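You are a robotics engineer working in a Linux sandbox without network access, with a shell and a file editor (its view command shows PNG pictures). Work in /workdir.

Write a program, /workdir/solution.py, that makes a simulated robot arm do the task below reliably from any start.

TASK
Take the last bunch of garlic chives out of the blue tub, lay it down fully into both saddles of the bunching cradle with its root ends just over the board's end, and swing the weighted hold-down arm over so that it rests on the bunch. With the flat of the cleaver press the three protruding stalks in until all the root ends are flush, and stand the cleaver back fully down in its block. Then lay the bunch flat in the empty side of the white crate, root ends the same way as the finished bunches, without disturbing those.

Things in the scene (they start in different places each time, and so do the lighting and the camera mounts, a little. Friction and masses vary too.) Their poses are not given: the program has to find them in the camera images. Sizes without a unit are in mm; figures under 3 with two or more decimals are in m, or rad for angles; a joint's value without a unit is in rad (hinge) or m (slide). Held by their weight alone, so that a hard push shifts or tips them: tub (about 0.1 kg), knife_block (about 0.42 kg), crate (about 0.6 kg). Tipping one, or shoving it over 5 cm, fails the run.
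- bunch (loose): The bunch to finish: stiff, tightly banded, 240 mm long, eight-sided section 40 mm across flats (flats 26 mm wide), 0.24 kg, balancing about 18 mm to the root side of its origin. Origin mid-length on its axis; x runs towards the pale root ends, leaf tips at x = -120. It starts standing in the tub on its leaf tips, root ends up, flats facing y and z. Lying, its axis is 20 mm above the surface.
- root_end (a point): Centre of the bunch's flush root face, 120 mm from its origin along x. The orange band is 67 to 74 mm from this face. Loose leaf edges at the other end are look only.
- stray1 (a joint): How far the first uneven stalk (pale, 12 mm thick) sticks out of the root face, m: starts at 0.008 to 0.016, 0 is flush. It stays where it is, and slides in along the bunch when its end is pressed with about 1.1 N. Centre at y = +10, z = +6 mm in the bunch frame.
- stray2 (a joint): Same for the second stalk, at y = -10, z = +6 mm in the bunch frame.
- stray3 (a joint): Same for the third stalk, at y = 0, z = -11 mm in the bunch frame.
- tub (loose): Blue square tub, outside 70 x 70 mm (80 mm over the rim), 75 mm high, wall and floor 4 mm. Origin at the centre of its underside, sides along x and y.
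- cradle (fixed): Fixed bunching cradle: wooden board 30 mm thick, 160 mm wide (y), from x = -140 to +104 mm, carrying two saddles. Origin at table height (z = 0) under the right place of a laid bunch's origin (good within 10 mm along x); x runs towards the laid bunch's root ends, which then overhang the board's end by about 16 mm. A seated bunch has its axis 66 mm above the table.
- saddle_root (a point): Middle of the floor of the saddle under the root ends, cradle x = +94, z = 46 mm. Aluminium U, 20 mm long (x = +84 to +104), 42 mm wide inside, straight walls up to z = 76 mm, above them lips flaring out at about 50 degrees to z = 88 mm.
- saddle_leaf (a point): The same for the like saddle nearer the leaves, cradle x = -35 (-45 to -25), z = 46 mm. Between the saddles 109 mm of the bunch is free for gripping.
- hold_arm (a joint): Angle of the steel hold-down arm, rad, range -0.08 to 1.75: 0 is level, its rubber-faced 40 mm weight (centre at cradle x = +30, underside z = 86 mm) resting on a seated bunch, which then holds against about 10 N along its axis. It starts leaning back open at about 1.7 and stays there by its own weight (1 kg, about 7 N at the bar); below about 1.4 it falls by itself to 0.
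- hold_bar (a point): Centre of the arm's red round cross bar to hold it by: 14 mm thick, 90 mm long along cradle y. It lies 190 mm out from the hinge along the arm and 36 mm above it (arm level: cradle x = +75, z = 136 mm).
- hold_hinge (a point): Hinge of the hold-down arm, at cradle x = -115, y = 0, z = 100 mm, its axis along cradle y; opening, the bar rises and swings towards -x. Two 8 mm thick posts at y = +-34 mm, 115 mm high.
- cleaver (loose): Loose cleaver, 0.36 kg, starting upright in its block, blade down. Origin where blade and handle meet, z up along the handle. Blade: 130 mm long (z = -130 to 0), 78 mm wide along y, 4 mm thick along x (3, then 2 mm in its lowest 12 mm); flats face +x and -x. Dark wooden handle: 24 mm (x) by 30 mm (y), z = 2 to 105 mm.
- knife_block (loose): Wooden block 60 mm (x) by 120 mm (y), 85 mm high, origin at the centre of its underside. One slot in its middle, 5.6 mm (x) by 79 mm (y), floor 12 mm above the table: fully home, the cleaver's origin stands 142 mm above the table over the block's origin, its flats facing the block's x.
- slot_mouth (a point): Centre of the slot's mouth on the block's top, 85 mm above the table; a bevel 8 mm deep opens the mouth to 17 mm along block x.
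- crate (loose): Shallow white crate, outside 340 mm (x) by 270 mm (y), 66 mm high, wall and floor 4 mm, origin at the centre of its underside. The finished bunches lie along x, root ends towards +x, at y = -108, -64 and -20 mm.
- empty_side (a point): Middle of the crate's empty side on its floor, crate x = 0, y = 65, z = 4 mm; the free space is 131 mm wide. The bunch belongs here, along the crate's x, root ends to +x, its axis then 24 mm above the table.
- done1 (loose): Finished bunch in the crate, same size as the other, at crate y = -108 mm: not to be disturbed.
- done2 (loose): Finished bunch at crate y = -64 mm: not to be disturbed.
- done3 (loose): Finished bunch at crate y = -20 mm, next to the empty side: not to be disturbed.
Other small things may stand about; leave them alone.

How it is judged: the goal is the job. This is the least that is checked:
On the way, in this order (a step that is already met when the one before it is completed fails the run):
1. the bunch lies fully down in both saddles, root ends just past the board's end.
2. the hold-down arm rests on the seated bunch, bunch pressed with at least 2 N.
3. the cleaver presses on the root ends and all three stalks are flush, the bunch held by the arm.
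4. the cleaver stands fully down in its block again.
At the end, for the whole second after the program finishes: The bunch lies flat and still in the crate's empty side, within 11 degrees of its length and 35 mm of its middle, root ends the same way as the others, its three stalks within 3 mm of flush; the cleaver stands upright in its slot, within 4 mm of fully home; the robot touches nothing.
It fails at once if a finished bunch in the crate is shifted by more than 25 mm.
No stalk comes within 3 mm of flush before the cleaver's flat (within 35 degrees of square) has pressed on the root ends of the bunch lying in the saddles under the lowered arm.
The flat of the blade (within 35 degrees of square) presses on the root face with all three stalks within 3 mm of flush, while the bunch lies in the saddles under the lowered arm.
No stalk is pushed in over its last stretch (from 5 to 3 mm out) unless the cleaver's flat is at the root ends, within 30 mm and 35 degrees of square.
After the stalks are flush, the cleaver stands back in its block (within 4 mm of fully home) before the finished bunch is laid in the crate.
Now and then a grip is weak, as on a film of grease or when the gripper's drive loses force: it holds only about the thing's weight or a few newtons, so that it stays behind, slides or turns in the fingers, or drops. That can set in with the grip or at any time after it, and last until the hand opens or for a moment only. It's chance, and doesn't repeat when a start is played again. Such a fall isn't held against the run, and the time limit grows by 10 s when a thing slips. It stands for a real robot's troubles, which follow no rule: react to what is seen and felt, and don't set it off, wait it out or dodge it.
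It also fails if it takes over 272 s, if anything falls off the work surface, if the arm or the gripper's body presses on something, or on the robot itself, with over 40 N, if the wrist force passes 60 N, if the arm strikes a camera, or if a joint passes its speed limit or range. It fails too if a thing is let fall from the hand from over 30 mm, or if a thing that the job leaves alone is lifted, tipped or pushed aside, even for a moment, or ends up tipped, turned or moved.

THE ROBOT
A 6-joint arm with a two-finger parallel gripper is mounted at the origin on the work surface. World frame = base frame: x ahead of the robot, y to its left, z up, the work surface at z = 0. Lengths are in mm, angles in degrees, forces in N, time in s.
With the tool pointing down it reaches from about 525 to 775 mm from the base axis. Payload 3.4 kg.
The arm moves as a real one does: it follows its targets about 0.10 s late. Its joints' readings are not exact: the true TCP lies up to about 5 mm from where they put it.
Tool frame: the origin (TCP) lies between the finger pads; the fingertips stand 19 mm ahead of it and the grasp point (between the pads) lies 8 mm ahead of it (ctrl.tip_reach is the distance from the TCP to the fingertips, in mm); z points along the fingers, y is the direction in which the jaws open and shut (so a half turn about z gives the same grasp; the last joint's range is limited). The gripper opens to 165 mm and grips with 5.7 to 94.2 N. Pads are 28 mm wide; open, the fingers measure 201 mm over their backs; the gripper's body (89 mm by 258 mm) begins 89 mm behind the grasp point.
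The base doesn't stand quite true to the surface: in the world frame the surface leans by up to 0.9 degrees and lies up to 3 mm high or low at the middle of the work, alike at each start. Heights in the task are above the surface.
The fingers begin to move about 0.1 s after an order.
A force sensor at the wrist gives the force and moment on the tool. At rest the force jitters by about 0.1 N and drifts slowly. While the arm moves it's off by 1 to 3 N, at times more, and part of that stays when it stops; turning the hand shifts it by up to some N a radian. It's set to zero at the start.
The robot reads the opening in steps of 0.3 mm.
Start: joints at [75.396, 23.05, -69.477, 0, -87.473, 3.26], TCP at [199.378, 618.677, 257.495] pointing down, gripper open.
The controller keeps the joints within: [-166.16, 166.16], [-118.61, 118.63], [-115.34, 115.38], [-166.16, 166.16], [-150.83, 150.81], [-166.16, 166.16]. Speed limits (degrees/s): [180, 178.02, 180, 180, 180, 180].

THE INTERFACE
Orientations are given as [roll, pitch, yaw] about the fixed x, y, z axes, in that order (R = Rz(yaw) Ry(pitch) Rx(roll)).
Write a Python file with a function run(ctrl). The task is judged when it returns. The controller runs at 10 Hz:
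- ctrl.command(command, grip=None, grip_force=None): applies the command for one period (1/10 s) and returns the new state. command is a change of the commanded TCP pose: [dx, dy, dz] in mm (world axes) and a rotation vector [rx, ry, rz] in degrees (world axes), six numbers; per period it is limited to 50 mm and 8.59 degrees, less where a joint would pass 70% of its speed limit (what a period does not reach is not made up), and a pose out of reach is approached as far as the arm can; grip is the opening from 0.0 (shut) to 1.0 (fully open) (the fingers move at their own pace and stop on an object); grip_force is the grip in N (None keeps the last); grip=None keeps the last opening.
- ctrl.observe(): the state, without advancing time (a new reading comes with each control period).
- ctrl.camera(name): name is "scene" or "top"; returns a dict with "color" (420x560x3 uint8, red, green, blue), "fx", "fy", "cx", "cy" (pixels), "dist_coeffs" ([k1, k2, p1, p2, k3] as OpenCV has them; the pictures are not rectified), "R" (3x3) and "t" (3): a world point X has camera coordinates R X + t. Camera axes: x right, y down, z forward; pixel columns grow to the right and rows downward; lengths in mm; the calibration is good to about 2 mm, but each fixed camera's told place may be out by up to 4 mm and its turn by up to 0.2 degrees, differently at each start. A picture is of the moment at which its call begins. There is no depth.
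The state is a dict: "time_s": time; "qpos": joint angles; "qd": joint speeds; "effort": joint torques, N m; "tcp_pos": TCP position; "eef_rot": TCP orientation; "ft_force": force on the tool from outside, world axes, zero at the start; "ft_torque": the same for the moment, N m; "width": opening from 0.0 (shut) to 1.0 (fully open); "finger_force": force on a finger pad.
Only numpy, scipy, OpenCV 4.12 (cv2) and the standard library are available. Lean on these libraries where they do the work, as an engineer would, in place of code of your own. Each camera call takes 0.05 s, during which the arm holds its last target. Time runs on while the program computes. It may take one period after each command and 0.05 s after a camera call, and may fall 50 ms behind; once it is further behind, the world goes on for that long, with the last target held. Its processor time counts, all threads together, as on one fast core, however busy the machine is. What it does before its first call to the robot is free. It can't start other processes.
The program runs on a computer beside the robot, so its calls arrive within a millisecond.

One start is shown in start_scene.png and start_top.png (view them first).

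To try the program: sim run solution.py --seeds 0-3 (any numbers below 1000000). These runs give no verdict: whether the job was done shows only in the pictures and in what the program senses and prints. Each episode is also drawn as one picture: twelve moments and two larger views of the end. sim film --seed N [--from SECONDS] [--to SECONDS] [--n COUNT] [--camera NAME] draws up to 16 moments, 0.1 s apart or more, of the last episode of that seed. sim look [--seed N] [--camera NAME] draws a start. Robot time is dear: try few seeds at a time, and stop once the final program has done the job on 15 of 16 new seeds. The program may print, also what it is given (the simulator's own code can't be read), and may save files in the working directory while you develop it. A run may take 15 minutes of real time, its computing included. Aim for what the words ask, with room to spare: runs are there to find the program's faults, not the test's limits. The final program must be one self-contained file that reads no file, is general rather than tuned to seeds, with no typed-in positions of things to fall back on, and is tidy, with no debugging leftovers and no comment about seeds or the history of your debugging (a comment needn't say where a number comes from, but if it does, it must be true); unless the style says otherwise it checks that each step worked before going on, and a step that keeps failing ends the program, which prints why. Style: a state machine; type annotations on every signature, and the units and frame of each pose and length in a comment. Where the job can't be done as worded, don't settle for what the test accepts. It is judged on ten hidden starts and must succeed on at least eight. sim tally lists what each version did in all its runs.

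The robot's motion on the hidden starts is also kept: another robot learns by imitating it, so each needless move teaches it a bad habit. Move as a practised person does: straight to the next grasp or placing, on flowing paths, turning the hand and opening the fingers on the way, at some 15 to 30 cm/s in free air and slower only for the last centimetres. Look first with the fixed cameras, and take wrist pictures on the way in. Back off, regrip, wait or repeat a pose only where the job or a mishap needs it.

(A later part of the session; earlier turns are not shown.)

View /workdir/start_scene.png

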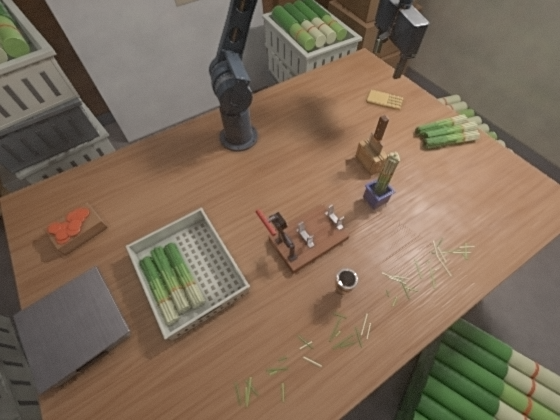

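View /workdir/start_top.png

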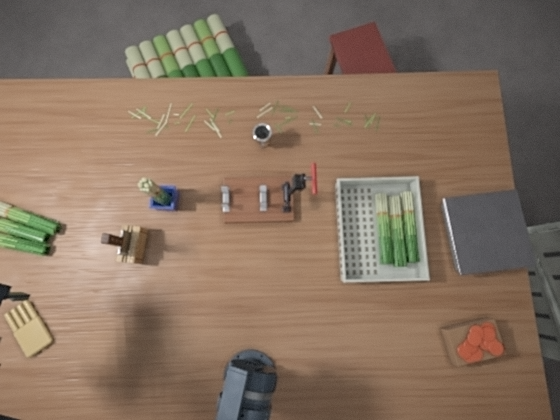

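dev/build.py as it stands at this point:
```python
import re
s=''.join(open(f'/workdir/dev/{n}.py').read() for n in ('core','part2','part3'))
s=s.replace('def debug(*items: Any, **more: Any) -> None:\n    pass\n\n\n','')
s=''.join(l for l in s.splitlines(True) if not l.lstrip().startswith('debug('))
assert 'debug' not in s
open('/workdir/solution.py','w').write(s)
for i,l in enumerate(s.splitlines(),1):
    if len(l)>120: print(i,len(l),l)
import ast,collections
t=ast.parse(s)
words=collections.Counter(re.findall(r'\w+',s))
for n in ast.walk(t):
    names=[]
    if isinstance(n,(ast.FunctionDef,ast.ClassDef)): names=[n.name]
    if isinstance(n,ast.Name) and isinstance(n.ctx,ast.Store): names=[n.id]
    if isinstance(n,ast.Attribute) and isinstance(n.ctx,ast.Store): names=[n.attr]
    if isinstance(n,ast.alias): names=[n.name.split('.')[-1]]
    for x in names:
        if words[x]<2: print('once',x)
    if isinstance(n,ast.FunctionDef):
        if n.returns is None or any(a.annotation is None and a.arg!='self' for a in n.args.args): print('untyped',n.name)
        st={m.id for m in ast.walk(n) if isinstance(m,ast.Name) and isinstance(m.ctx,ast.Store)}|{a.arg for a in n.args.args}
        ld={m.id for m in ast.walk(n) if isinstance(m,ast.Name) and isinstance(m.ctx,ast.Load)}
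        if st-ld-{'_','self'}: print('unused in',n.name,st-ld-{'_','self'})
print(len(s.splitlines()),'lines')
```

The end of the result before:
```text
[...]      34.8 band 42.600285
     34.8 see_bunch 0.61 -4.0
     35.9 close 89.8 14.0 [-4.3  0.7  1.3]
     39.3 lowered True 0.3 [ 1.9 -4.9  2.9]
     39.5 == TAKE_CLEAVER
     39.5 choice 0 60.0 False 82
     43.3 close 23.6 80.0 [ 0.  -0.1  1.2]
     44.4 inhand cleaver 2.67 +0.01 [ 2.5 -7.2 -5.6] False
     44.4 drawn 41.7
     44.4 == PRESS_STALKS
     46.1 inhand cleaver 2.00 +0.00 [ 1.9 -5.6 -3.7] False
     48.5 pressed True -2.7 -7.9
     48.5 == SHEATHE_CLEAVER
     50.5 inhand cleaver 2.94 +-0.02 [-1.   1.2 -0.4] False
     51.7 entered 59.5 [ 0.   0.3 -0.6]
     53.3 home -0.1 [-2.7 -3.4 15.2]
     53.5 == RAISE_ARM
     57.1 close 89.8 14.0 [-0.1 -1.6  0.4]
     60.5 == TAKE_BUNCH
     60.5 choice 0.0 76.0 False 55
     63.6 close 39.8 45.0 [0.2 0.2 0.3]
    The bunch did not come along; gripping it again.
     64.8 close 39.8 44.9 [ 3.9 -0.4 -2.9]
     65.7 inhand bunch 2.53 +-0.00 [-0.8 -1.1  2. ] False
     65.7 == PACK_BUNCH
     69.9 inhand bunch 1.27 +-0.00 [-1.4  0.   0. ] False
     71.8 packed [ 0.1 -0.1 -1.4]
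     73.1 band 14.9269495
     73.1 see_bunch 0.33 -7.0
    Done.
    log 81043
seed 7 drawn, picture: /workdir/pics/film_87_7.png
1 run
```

```bash
cd /workdir && python3 dev/build.py && sed -n '935,1260p' solution.py
```

```bash
cd /workdir && sed -n '1260,1520p' solution.py
```

```text
once annotations
once numpy
unused in score {'soft'}
unused in score {'soft'}
1714 lines
        """Stand still for a moment; whether the hand then still holds its thing."""
        width, self.held_width, self.speed = self.held_width, None, 0.0
        for _ in range(3):
            self.step(self.goal)
        if width is not None and self.opening > 8:
            self.held_width = min(width, self.opening)
        return self.held_width is not None

    def release(self, spread: float) -> None:
        """Open the fingers by `spread` mm and wait until they are off the thing."""
        free = min(self.opening + 8, FULL_OPENING - 1)
        self.order, self.held_width, self.speed = min(self.opening + spread, FULL_OPENING), None, 0.0
        for _ in range(20):
            self.step(self.goal)
            if self.opening > free:
                return
        raise Abort("the fingers do not open")


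LINK_POINTS = {2: round_skin(FOREARM_END, Z, 27), 3: round_skin(WRIST_DRIVE, Y, 21)}  # link frames, mm
PALM_POINTS = skin([PALM], 22)  # TCP frame, mm
HAND_POINTS = np.r_[PALM_POINTS, skin([BRACKET], 18), round_skin(WRIST, Z, 18),
                    lattice((-20, 20), range(-110, 111, 22), [-81])]
# Kinds of path, the best first: the clearance kept (mm), how fast it is reached from a tight end (mm per mm),
# and the length of a straight drop to the goal (mm).
PATH_KINDS = ((20.0, 0.05, 0), (14.0, 0.05, 0), (14.0, 0.05, 130), (14.0, 0.0, 0))
FOREARM_ROOM = 60.0  # mm that the palm keeps from the forearm's axis
RISES = sorted(lattice(*[(0, 60, 130, 220, 330, 460)] * 2), key=np.linalg.norm)  # mm, at either end of an arc
SHARES = np.linspace(0, 1, 25)  # along an arc
EASED = SHARES ** 2 * (3 - 2 * SHARES)


def room(poses: Pose, obstacles: Sequence[Body]) -> Array:
    """Clearance (mm) of the arm and palm at each world TCP pose; negative if the robot cannot take them all up."""
    joints, blocked = solve_joints(poses), np.full(len(poses), -1.0)
    if not reachable(joints, 2):
        return blocked
    links = link_poses(joints)
    palm = transform(inverse(links[2]) @ poses, PALM_POINTS)
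    if (np.hypot(palm[..., 0], palm[..., 1]) < FOREARM_ROOM).any():
        return blocked
    arm = [transform(links[index], local) for index, local in LINK_POINTS.items()]
    return clearances(np.hstack([*arm, transform(poses, HAND_POINTS)]), obstacles)


def finger_points(opening: float, spacing: float = 13.0) -> Array:
    """Points `spacing` mm apart on the fingers at an opening, TCP frame, mm."""
    return skin(finger_boxes(opening), spacing)


def arc(level: Pose, rises: Array, drop: int) -> Pose:
    """World TCP poses of a level path bent to go up and come down by `rises`, then straight down by `drop`; mm."""
    bend = 3 * SHARES * (1 - SHARES) * ((1 - SHARES) * rises[0] + SHARES * rises[1]) + drop * EASED
    return np.r_[raised(level, bend)[:-1], raised(level[-1], range(drop, -1, -26))]


def route(start: Pose, end: Pose, extra: Array, obstacles: Sequence[Body], rising: bool = True,
          kinds: Sequence[tuple[float, float, int]] = PATH_KINDS) -> list[Leg]:
    """Legs of the lowest arc between world TCP poses that keeps the robot and extra TCP-frame points clear.

    The arc starts upwards if the hand is already `rising`. There are no legs if no arc is clear.
    """
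    def gaps(poses: Pose) -> Iterator[Array]:  # mm; the quicker check comes first
        yield clearances(transform(poses, extra), obstacles)
        yield room(poses, obstacles)

    ends = 0.8 * np.array([list(gaps(pose[None])) for pose in (start, end)])
    if ends.min() < 0:
        return []
    first, last = solve_joints(np.array([start, end]))
    level = link_poses(first + np.outer(EASED, last - first))[-1]
    level[:, :3, 3] = start[:3, 3] + np.outer(EASED, (end - start)[:3, 3])
    least_rises = min(55.0, 0.3 * distance(start, end)) * np.array([rising, 1])
    for (margin, growth, drop), rises in itertools.product(kinds, RISES):
        poses = arc(level, least_rises + rises, drop)
        gone, left = (np.linalg.norm((poses - pose)[:, :3, 3], axis=1) for pose in (start, end))
        needs = np.minimum(ends[0] + growth * gone, ends[1] + growth * left).clip(max=margin)
        if all((gap >= need).all() for some in (np.s_[1::3], np.s_[:])
               for gap, need in zip(gaps(poses[some]), needs[:, some])):
            return [Leg(pose) for pose in poses[1:]]
    return []


class Sight(NamedTuple):
    """What the cameras showed at one moment."""
    views: list[View]
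    robot: list[list[Body]]  # the robot's bodies as each view caught them; the last is the gripper

    def from_hand(self) -> list[View]:
        """The views as if all had caught the gripper where the last one did."""
        views = [copy.copy(view) for view in self.views]
        for view, bodies in zip(views, self.robot):
            view.extrinsics = view.extrinsics @ bodies[-1].pose @ inverse(self.robot[-1][-1].pose)
        return views


class Eyes:
    """The two fixed cameras, kept in line with the robot by sighting the gripper."""

    NAMES = ("top", "scene")

    def __init__(self, ctrl: Any) -> None:
        self.ctrl = ctrl
        self.first = [View(ctrl.camera(name)) for name in self.NAMES]
        self.backdrops: list[Array] = []  # how green each pixel is without the bunch
        self.fixes: list[list[tuple[Array, Array, float]]] = [[], []]  # world point (mm), shift (pixels), weight

    def survey(self) -> dict[str, Sighting]:
        """Find the things in the first pictures, and note what else is green in them."""
        sightings = find_things(self.first)
        for view in self.first:
            backdrop = cv2.dilate(view.greenness.clip(0), np.ones((5, 5)))
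            ends = view.project(transform(sightings["bunch"].pose, [-120 * X, 110 * X])).round().astype(int)
            self.backdrops.append(cv2.line(backdrop, *map(tuple, ends.tolist()), 0, 26))
        return sightings

    def shift(self, index: int, point: Array) -> Array:
        """Pixels by which things near a world point (mm) appear off their projection in a camera."""
        if not self.fixes[index]:
            return np.zeros(2)
        points, shifts, weights = map(np.array, zip(*self.fixes[index]))
        return np.average(shifts, 0, weights / (1 + (np.linalg.norm(points - point, axis=1) / 200) ** 4))

    def look(self, obstacles: Sequence[Body]) -> Sight:
        """Take fresh pictures and line them up on the gripper."""
        shots = [(self.ctrl.observe(), self.ctrl.camera(name)) for name in self.NAMES]
        sight = Sight([View(shot) for _, shot in shots],
                      [robot_bodies(state["qpos"], state["width"] * FULL_OPENING) for state, _ in shots])
        for index, (view, bodies) in enumerate(zip(*sight)):
            view.greenness -= self.backdrops[index]
            self.take_fix(index, view, bodies[-1], [*bodies[:-1], *obstacles])
        return sight

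    def take_fix(self, index: int, view: View, hand: Body, others: Sequence[Body]) -> None:
        """Shift a camera's view so that the gripper falls where it is seen, and remember that shift."""
        middle = transform(hand.pose, [hand.shape.middle])[0]
        view.shift = self.shift(index, middle)
        line = view.outline(hand, others)
        pixels = view.project(transform(hand.pose, line.points))

        def score(offsets: Array, soft: bool) -> Array:
            return view.contrast(pixels + offsets[:, None], line.tints, soft)

        offset, strength = climb(score, [4, 4], 9, 4)
        if strength > 1 and len(line.tints) > 25:
            view.shift = view.shift + offset
            self.fixes[index].append((middle, view.shift, len(line.tints) * strength))

    def corrected(self, sighting: Sighting) -> Pose:
        """World pose of a thing from its first sighting and what is known of the cameras by now."""
        moves = [view.level_move(sighting.middle, sighting.shifts[index] - self.shift(index, sighting.middle))
                 for index, view in enumerate(self.first)]
        return shifted(sighting.pose, np.mean(moves, axis=0))


# ---------------------------------------------------------------- the job

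class Grasp(NamedTuple):
    """One way to hold a thing."""
    turn: Pose  # a turn that leaves the thing looking the same, in its frame
    grip: Pose  # TCP in the frame of the thing so turned, mm
    width: float  # mm between the pads
    cost: float  # how awkward it is, in degrees of joint travel


def grip_at(point: Vector, tilt: float, spin: float) -> Pose:
    """TCP in a thing's frame (mm): grasp point on a point, fingers along -z tilted about y, then spun; degrees."""
    return make_pose(point, tilt * Y) @ make_pose(turn=180 * X) @ make_pose(-8 * Z, spin * Z)


def bunch_grasps(rolls: Iterable[float], places: Iterable[float], tilts: Iterable[float], best: float) -> list[Grasp]:
    """Grasps across two flats, at places along the bunch (mm); rolls, tilts and the best tilt in degrees."""
    return [Grasp(make_pose(turn=roll * X), grip_at(place * X, tilt, spin), 40,
                  15 * abs((roll + 45) % 90 - 45) + abs(place - 18) + 2 * abs(tilt - best))
            for roll, place, tilt, spin in lattice(rolls, places, tilts, (0, 180))]


# The standing bunch is held at a slant, so that the hand leans as little as it can both at the tub and the cradle.
STANDING_GRASPS = bunch_grasps(lattice(range(0, 360, 90), (0, -9, 9)).sum(axis=1), (18, 3),
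                               (20, 27, 31, 34, 37, 40, 46), 27)
LYING_GRASPS = bunch_grasps([0], (18, 3, 36, -15, -33), (0, 15, -15, 30, -30, 45, -45), 0)
PRESSING_GRASPS = [Grasp(make_pose(turn=turn * Z), grip_at(40 * Z, 0, spin), 24, 0)
                   for turn, spin in lattice((0, 180), (90, -90))]
RESCUE_GRASPS = [Grasp(make_pose(turn=turn * Z), grip_at([4 * side, 0, place], side * tilt, spin), 30,
                       abs(tilt - 52) + place / 2)
                 for turn, side, place, tilt, spin
                 in lattice((0, 180), (1, -1), (36, 60, 84), (10, 25, 40, 52, 65, 90, 115), (0, 180))]

SLIDE = 24.0  # mm that the bunch slides along the saddles on its way in and out, as its tips lie under the hinge
BAR_LENGTH = 90.0  # mm
SPREAD = 36.0  # mm by which the fingers open beyond a thing's width
BUNCH_SQUEEZE, BAR_SQUEEZE, CLEAVER_SQUEEZE = 45.0, 14.0, 80.0  # N
SLOT_SQUEEZE = 30.0  # N, light enough for the slot to turn the blade upright in the fingers
PRESS_FORCE = 6.0  # N, between what moves the three stalks and what moves the held-down bunch
LOOKOUT = (18.0, -61.0, 0.0, -101.0)  # joints 2 to 5 with the hand high and pointing down, degrees
MAX_TRIES = 7


class State(Enum):
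    SURVEY = auto()
    TAKE_BUNCH = auto()
    SEAT_BUNCH = auto()
    LOWER_ARM = auto()
    TAKE_CLEAVER = auto()
    PRESS_STALKS = auto()
    SHEATHE_CLEAVER = auto()
    RAISE_ARM = auto()
    PACK_BUNCH = auto()
    LAY_ASIDE = auto()
    RECOVER = auto()
    DONE = auto()


class Job:
    """The state machine. Each state has a method of its name that does the step, checks it and names the next."""

    def __init__(self, ctrl: Any) -> None:
        self.robot, self.eyes = Robot(ctrl), Eyes(ctrl)
        self.sightings: dict[str, Sighting] = {}  # of the things not yet touched
        self.poses: dict[str, Pose] = {}  # world frame, mm
        self.arm_angle = OPEN_ANGLE  # degrees
        self.flush = False  # whether the stalks have been pressed in
        self.handled = ""  # name of the thing that is in the hand, or whose place is in doubt
        self.grip = np.eye(4)  # TCP in the frame of that thing, mm
        self.exit: list[Leg] = []  # takes the hand clear of its last place at the start of the next move

    def run(self) -> None:
        """Go through the states until the job is done or a step keeps failing."""
        steps = {State.SURVEY: self.survey, State.TAKE_BUNCH: self.take_bunch, State.SEAT_BUNCH: self.seat_bunch,
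                 State.LOWER_ARM: self.lower_arm, State.TAKE_CLEAVER: self.take_cleaver,
                 State.PRESS_STALKS: self.press_stalks, State.SHEATHE_CLEAVER: self.sheathe_cleaver,
                 State.RAISE_ARM: self.raise_arm, State.PACK_BUNCH: self.pack_bunch,
                 State.LAY_ASIDE: self.lay_aside, State.RECOVER: self.recover}
        state, tries, trouble = State.SURVEY, Counter(), ""
        while state is not State.DONE:
            tries[state] += 1
            if tries[state] > MAX_TRIES:
                raise Abort(f"{state.name} was tried {MAX_TRIES} times; the last trouble was that {trouble}")
            try:
                state = steps[state]()
            except Mishap as mishap:
                print(f"{state.name}: {mishap}")
                state, trouble = State.RECOVER, str(mishap)

    # What is known of the scene.

    def bunch_at(self, name: str, place: Pose, tolerance: Vector, angle: float) -> bool:
        """Whether the bunch is within a tolerance (mm) and an angle (degrees) of a place in a thing's frame."""
        offset = inverse(self.poses[name] @ place) @ self.poses["bunch"]
        return bool((np.abs(offset[:3, 3]) < tolerance).all() and offset[0, 0] > np.cos(np.radians(angle)))

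    @property
    def seated(self) -> bool:
        return self.bunch_at("cradle", SEATED, (7, 6, 6), 5)

    @property
    def packed(self) -> bool:
        return self.bunch_at("crate", PACKED, (26, 26, 12), 7)

    @property
    def sheathed(self) -> bool:
        return bool(np.linalg.norm(relative(self.poses["block"] @ SHEATHED, self.poses["cleaver"])) < 8)

    @property
    def askew(self) -> bool:
        """Whether the bunch is held by its corners, and so would not go down into the saddles."""
        return self.handled == "bunch" and not self.flush and self.robot.opening > 42.2

    def next_step(self) -> State:
        """What remains to be done, now that the hand is empty and no thing's place is in doubt."""
        self.handled = ""
        if not self.sheathed:
            return State.TAKE_CLEAVER
        if self.flush and self.packed:
            return State.DONE
        if self.flush or not self.seated:
            return State.TAKE_BUNCH if self.arm_angle > 90 else State.RAISE_ARM
        return State.TAKE_CLEAVER if self.arm_angle == 0 else State.LOWER_ARM

    def destination(self, name: str) -> Pose:
        """World pose at which the bunch or the cleaver is to be set down next."""
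        if name == "cleaver":
            return self.poses["block"] @ SHEATHED
        if not self.flush:
            return self.poses["cradle"] @ make_pose(SLIDE * X) @ SEATED
        middle = self.poses["crate"] @ PACKED  # given up by a few mm if the open hold-down arm crowds the hand there
        return middle @ make_pose(-np.clip(22 - self.space(name, middle @ LYING_GRASPS[0].grip, 40), 0, 9) * Y)

    def placing_step(self) -> State:
        """What to do with the thing in the hand: put it where it belongs, if the grip allows that."""
        name = self.handled
        if self.askew or self.space(name, self.destination(name) @ self.grip, self.robot.opening) < 4:
            return State.LAY_ASIDE
        if name == "cleaver":
            return State.SHEATHE_CLEAVER
        return State.PACK_BUNCH if self.flush else State.SEAT_BUNCH

    def obstacles(self, but: str = "") -> list[Body]:
        """All things but the named one."""
        bodies = [Body(shape, self.poses[name]) for name, shape in SHAPES.items() if name != but]
        return bodies + [Body(HOLD_ARM, self.poses["cradle"] @ hold_arm_pose(self.arm_angle))]

    def look(self, held: str = "") -> Sight:
        """Take pictures, and with them improve the poses of the things not yet touched."""
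        sight = self.eyes.look(self.obstacles(held))
        self.poses.update({name: self.eyes.corrected(sighting) for name, sighting in self.sightings.items()})
        return sight

    def see_slip(self, name: str) -> bool:
        """Look whether the held thing has slid or turned between the pads, and if so, note how it is held now."""
        sight = self.look(name)
        views, robot = sight.from_hand(), sight.robot[-1]
        held, jaws = robot[-1].pose @ inverse(self.grip), robot[-1].pose[:3, 1]
        pivot = transform(robot[-1].pose, [8 * Z])[0]
        along = held[:3, 0] if name == "bunch" else held[:3, 2]
        upright, (top, scene) = along @ UP > 0.7, views
        if name == "cleaver":  # the hand hides it from the top camera
            rate, doubt = edge_score([scene], Body(CLEAVER, held), robot + self.obstacles(name)), 0.25
        elif upright:
            rate, doubt = root_face_score(top), 0.3
        else:
            rate, doubt = edge_score(views, Body(BUNCH, held), robot), 0.12

        def moved(offsets: Array) -> Pose:
            slide = offsets[:, :1] * along + offsets[:, 1:2] * np.cross(jaws, along)
            return make_pose(pivot + slide, offsets[:, 2:] * jaws) @ shifted(held, -pivot)
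```

```text
            return make_pose(pivot + slide, offsets[:, 2:] * jaws) @ shifted(held, -pivot)

        def score(offsets: Array, soft: bool) -> Array:
            return rate(moved(offsets), soft) - 0.005 * np.abs(offsets[:, 1:]).sum(axis=1)  # a plain slide is likeliest

        _, unmoved = climb(score, [3, 3, 2], 3, 3)
        if upright:  # it can only slide down
            offset, best = climb(score, [36, 3, 3], (19, 3, 3), 4, centre=[-36, 0, 0])
        else:
            offset, best = climb(score, [60, 16, 40], (25, 5, 17), 4)
        slipped = best > unmoved + doubt and bool((np.abs(offset) > [13, 12, 9]).any())
        if name == "bunch" and not slipped and best > 2 and abs(offset[0]) > 5:  # its tips show plainly
            slipped, offset = True, offset * [1, 0, 0]
        if slipped:
            self.grip = inverse(moved(offset[None])[0]) @ robot[-1].pose
        return slipped

    def see_bunch(self, slack: float) -> None:
        """Look at the bunch where it was laid, and note if it lies more than `slack` mm off along its length."""
        views, meant = self.look().views, self.poses["bunch"]
        along = band_offset(views, meant, 45)
        seen = meant @ make_pose(along * X)
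        if bunch_score(views)(seen[None], False)[0] < 0.12:
            self.handled = "bunch"
            raise Mishap("the bunch is not where it was laid")
        if abs(along) > slack:
            self.poses["bunch"] = seen

    def see_shove(self, sight: Sight, name: str) -> None:
        """Note if a thing that stands loose on the surface has clearly been pushed off its place."""
        body, others = Body(SHAPES[name], self.poses[name]), sight.robot[-1] + self.obstacles(name)
        unmoved, fit = fit_level(sight.views, body, others, 3, 2, 3), fit_level(sight.views, body, others, 24, 12, 9)
        if fit.score > unmoved.score + 0.25:
            self.sightings.pop(name, None)
            self.poses[name] = fit.pose
            if name == "block" and self.handled != "cleaver":
                self.sightings.pop("cleaver", None)
                self.poses["cleaver"] = fit.pose @ SHEATHED

    def see_arm(self, sight: Sight) -> None:
        """Note whether the hold-down arm is down or open, from where its red bar shows."""
        angles = np.array([0, OPEN_ANGLE])
        points = transform(self.poses["cradle"] @ hold_arm_pose(angles), HOLD_ARM.patches[0][1])
        red = np.mean([view.loosened().colour_at("red", points).mean(axis=1) for view in sight.views], axis=0)
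        if red.max() < 0.15:
            raise Mishap("the hold-down arm's bar is not to be seen")
        self.arm_angle = angles[red.argmax()]

    # Ways and grasps.

    def way_to(self, end: Pose, extra: Array, held: str = "") -> list[Leg]:
        """Legs from here to a world TCP pose, with extra TCP-frame points kept clear; none if there is no way."""
        start = self.exit[-1].goal if self.exit else self.robot.goal
        legs = route(start, end, extra, self.obstacles(held), rising=bool(self.exit))
        return legs and self.exit + legs

    def reach(self, end: Pose, opening: float, end_speed: float = 70.0) -> None:
        """Bring the empty hand to a world TCP pose at a speed in mm/s, setting its opening (mm) on the way."""
        robot = self.robot
        legs = self.way_to(end, finger_points(opening))
        if not legs:
            raise Mishap("there is no clear way for the hand")
        start, free = robot.goal, distance(robot.goal, self.exit[-1].goal) if self.exit else 0.0

        def open_when_free() -> bool:
            if distance(start, robot.tcp) >= 0.9 * free:
                robot.order = opening
            return False

        self.exit = []
        robot.tare()
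        robot.glide(legs, end_speed, until=open_when_free)

    def stand_aside(self, spots: Array) -> None:
        """Take the empty hand to the nearest lookout from which it hides little around world points (mm)."""
        robot = self.robot
        here = solve_joints(robot.goal[None])[0]
        points = (spots[:, None] + lattice(*[range(-150, 151, 50)] * 2, [30])).reshape(-1, 3)
        lookouts = [np.r_[turn, LOOKOUT, here[5]] for turn in range(-75, 76, 10)]

        def cost(joints: Array) -> float:
            bodies = robot_bodies(joints, robot.opening)
            covered = sum(hidden(points, view.eye, bodies).sum() for view in self.eyes.first)
            return abs(joints[0] - here[0]) + 5 * covered

        self.reach(link_poses(min(lookouts, key=cost))[-1], robot.order, 0.0)

    def load_points(self, name: str, grip: Pose, width: float) -> Array:
        """Points on the fingers and on a thing held with a grip and width, TCP frame, mm."""
        return np.r_[finger_points(width), transform(inverse(grip), skin(SHAPES[name].solids, 20))]

    def carry(self, name: str, end: Pose) -> None:
        """Bring the held thing to a world pose, and make up for it if it has slipped on the way."""
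        for _ in range(3):
            legs = self.way_to(end @ self.grip, self.load_points(name, self.grip, self.robot.opening), name)
            if not legs:
                raise Mishap(f"there is no clear way for the {name}")
            self.exit = []
            self.robot.glide(legs, 50.0)
            if not self.see_slip(name):
                return
            if self.space(name, self.destination(name) @ self.grip, self.robot.opening) < 10:
                raise Mishap(f"the {name} has slipped too far in the fingers")
        raise Mishap(f"the {name} keeps slipping")

    def space(self, name: str, tcp: Pose, opening: float) -> float:
        """Room (mm) for arm and palm coming down to a world TCP pose with a thing; negative if the fingers touch."""
        others = self.obstacles(name)
        if clearance(transform(tcp, finger_points(opening, 5)), others) < 0.5:
            return -1.0
        poses = raised(tcp, (0, 38, 75))
        if name == "bunch" and not self.flush:  # and sliding it along the saddles
            poses = np.r_[poses, shifted(poses[:1], -SLIDE * self.poses["cradle"][:3, 0])]
        return room(poses, others).min()

    def options(self, name: str, pose: Pose, grasps: Sequence[Grasp], rise: float,
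                target: Pose | None) -> Iterator[tuple[Grasp, float]]:
        """Grasps and openings (mm), the handiest first, to raise a thing (mm) and move it between world poses."""
        grips, others = np.array([grasp.grip for grasp in grasps]), self.obstacles(name)
        picks = pose @ np.array([grasp.turn for grasp in grasps]) @ grips
        places = picks if target is None else target @ grips
        joints = np.stack([solve_joints(poses) for poses in np.broadcast_arrays(self.robot.goal, picks, places)], 1)
        costs = np.linalg.norm(np.diff(joints, axis=1), axis=2).sum(axis=1) + [grasp.cost for grasp in grasps]
        costs[~(np.abs(joints) < JOINT_LIMITS - 2).all(axis=(1, 2))] = np.inf
        found: list[tuple[float, int, float]] = []
        for index in np.argsort(costs)[:np.isfinite(costs).sum()]:
            while found and found[0][0] < costs[index]:
                _, best, opening = heapq.heappop(found)
                yield grasps[best], opening
            pick, width = picks[index], grasps[index].width
            spaces = np.array([room(raised(pick, (0, rise / 2, rise)), others).min(),
                               self.space(name, places[index], width)])
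            if spaces.min() < 8 or clearance(transform(pick, HAND_POINTS), [Body(SHAPES[name], pose)]) < 6:
                continue
            shut, narrow, wide = (clearance(transform(pick, finger_points(width + spread, 5)), others)
                                  for spread in (0, SPREAD / 2, SPREAD))
            spread = SPREAD if wide > min(narrow, 6) - 1 else SPREAD / 2
            fingers = min(shut, wide if spread == SPREAD else narrow)
            if fingers > 0.5:
                cramp = 0.4 * ((AMPLE - spaces) ** 2).sum() + 8 * max(12 - fingers, 0) + 3 * (SPREAD - spread)
                heapq.heappush(found, (costs[index] + cramp, index, width + spread))
        yield from ((grasps[index], opening) for _, index, opening in sorted(found))

    def choose(self, name: str, grasps: Sequence[Grasp], rise: float, slide: Vector,
               target: Pose) -> tuple[Grasp, float, Pose]:
        """How to slide (world frame, mm) and raise (mm) a thing and bring it to a world pose, or at least to raise it.

        Gives the grasp, the opening (mm) and the world TCP pose to close in from: above it, or back along the fingers.
        """
        others = self.obstacles(name)
        for goal in (target, None):
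            for grasp, opening in itertools.islice(self.options(name, self.poses[name], grasps, rise, goal), 20):
                pick, load = self.poses[name] @ grasp.turn @ grasp.grip, self.load_points(name, grasp.grip, grasp.width)
                lifted = raised(shifted(pick, slide), rise)
                if goal is None or route(lifted, raised(goal @ grasp.grip, 58), load, others, kinds=PATH_KINDS[:-1]):
                    for ready in (raised(pick, 0.85 * rise), pick @ make_pose(-55 * Z)):
                        if self.way_to(ready, finger_points(opening)):
                            return grasp, opening, ready
        raise Abort(f"there is no way to take hold of the {name} where it is")

    def grasp(self, name: str, grasps: Sequence[Grasp], rise: float, target: Pose, squeeze: float,
              slide: Vector = (0, 0, 0)) -> None:
        """Grip a thing with a force (N), so as to slide (world frame, mm), raise (mm) and bring it to a world pose."""
        robot = self.robot
        grasp, opening, ready = self.choose(name, grasps, rise, slide, target)
        self.reach(ready, opening)
        self.look()
        self.handled, self.grip = name, grasp.grip
        self.sightings.pop(name, None)
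        self.poses[name] = self.poses[name] @ grasp.turn
        pick = self.poses[name] @ self.grip
        if clearance(transform(pick, finger_points(opening)), self.obstacles(name)) > 14:
            robot.glide([Leg(pick, 200)])
        else:
            robot.descend([Leg(raised(pick, 12), 150)], 30.0)
            robot.feel(-UP, 12, 12, 6)
        robot.close(grasp.width, squeeze)
        self.grip = inverse(self.poses[name]) @ shifted(robot.tcp, (self.poses[name] @ self.grip - robot.tcp)[:3, 3]
                                                        @ np.outer(pick[:3, 1], pick[:3, 1]))

    def lift(self, name: str, rise: float, speed: float, slide: Vector = (0, 0, 0)) -> None:
        """Slide the gripped thing (world frame, mm) and start raising it by `rise` mm.

        If it does not come along as it should, it is put back and gripped afresh.
        """
        robot, grip, width = self.robot, self.grip, self.robot.held_width
        rest, base = robot.goal, shifted(robot.goal, slide)
        legs, soft = ([Leg(base, 55, 4)], base[:3, 1][None]) if np.any(slide) else ([], NO_AXES)
        for _ in range(3):
            robot.glide([*legs, Leg(raised(base, rise - 25), speed)], min(speed, 110.0), soft, lambda: not robot.firm)
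            if robot.firm and not (self.see_slip(name) and distance(grip, self.grip) > 12):
                self.exit = [Leg(raised(robot.goal, 25), FAST, 10)]
                return
            print(f"The {name} did not come along; gripping it again.")
            self.grip, back = grip, (robot.goal - rest)[:3, 3] @ UP
            down = raised(robot.goal, -back)
            robot.settle()
            robot.tare()
            robot.feel(-UP, back, back, 7)
            robot.release(16)
            robot.glide([Leg(down, CAREFUL)])
            robot.close(width, robot.squeeze)
        raise Mishap(f"the {name} does not come along")

    def approach_bar(self, angle: float) -> Pose:
        """Bring the hand over the hold-down arm's bar; the world TCP poses that swing it to an angle in degrees."""
        bars = transform(hold_arm_pose(np.linspace(self.arm_angle, angle, 16)), [BAR])[:, 0] - 4 * Z
        here = solve_joints(self.robot.goal[None])
        paths = [self.poses["cradle"] @ np.array([grip_at(bar, 0, spin) for bar in bars]) for spin in (0, 180)]
        path = min(paths, key=lambda poses: np.linalg.norm(solve_joints(poses[:1]) - here))
        self.reach(raised(path[0], 40), BAR_LENGTH + 30, 110.0)
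        return path

    def swing_bar(self, path: Pose, end_speed: float) -> None:
        """Take the bar by its ends and lead it along world TCP poses, ending at a speed in mm/s or when it lands."""
        robot, self.handled = self.robot, "arm"
        robot.glide([Leg(path[0], 150)])
        robot.close(BAR_LENGTH, BAR_SQUEEZE)
        path = shifted(path, (robot.tcp - path[0])[:3, 3])

        def landed() -> bool:
            return height(path[-1, :3, 3]) < height(robot.goal[:3, 3]) < 190 and robot.force @ UP > 10

        legs = [Leg(pose, min(45 * count, 135)) for count, pose in enumerate(path[1:], 1)]
        robot.glide(legs, end_speed, np.eye(3), landed)

    # The states.

    def survey(self) -> State:
        """Find all the things with the fixed cameras before the arm moves."""
        self.sightings = self.eyes.survey()
        self.poses = {name: sighting.pose for name, sighting in self.sightings.items()}
        return State.TAKE_BUNCH

    def take_bunch(self) -> State:
        """Take the bunch from wherever it is: the tub, the saddles, or where it has fallen."""
        cradle, target = self.poses["cradle"], self.destination("bunch")
        standing, slide = self.poses["bunch"][2, 0] > 0.7, np.zeros(3)
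        if self.bunch_at("cradle", SEATED, (40, 10, 14), 10):
            slide = max(SLIDE - relative(cradle, self.poses["bunch"])[0], 0) * cradle[:3, 0] + 1.5 * UP
        rise = 100 if standing else 65
        self.grasp("bunch", STANDING_GRASPS if standing else LYING_GRASPS, rise, target, BUNCH_SQUEEZE, slide)
        self.lift("bunch", rise, 160 if standing else 110, slide)
        return self.placing_step()

    def seat_bunch(self) -> State:
        """Lower the bunch between the saddles' lips short of its place, and slide its tips under the hinge."""
        robot = self.robot
        self.carry("bunch", self.poses["cradle"] @ make_pose([SLIDE, 0, 58]) @ SEATED)
        cradle = self.poses["cradle"]
        robot.descend([Leg(cradle @ make_pose([SLIDE, 0, 32]) @ SEATED @ self.grip, CAREFUL)], 30.0)
        robot.sink(27, cradle[:3, 1], transform(cradle, [30 * X])[0])
        along, _, above = relative(cradle @ SEATED, robot.tcp @ inverse(self.grip))
        if above < 11:
            robot.glide([Leg(shifted(robot.goal, -along * cradle[:3, 0]), 55)], soft=cradle[:3, 1:3].T)
        robot.set_down(5, 3, cradle[:3, 1][None])
        self.poses["bunch"] = robot.tcp @ inverse(self.grip)
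        along, across, above = relative(cradle @ SEATED, self.poses["bunch"])
        robot.release(SPREAD)
        self.exit = [Leg(raised(robot.goal, 50), FAST, 25)]
        if -9 < above < 6:
```

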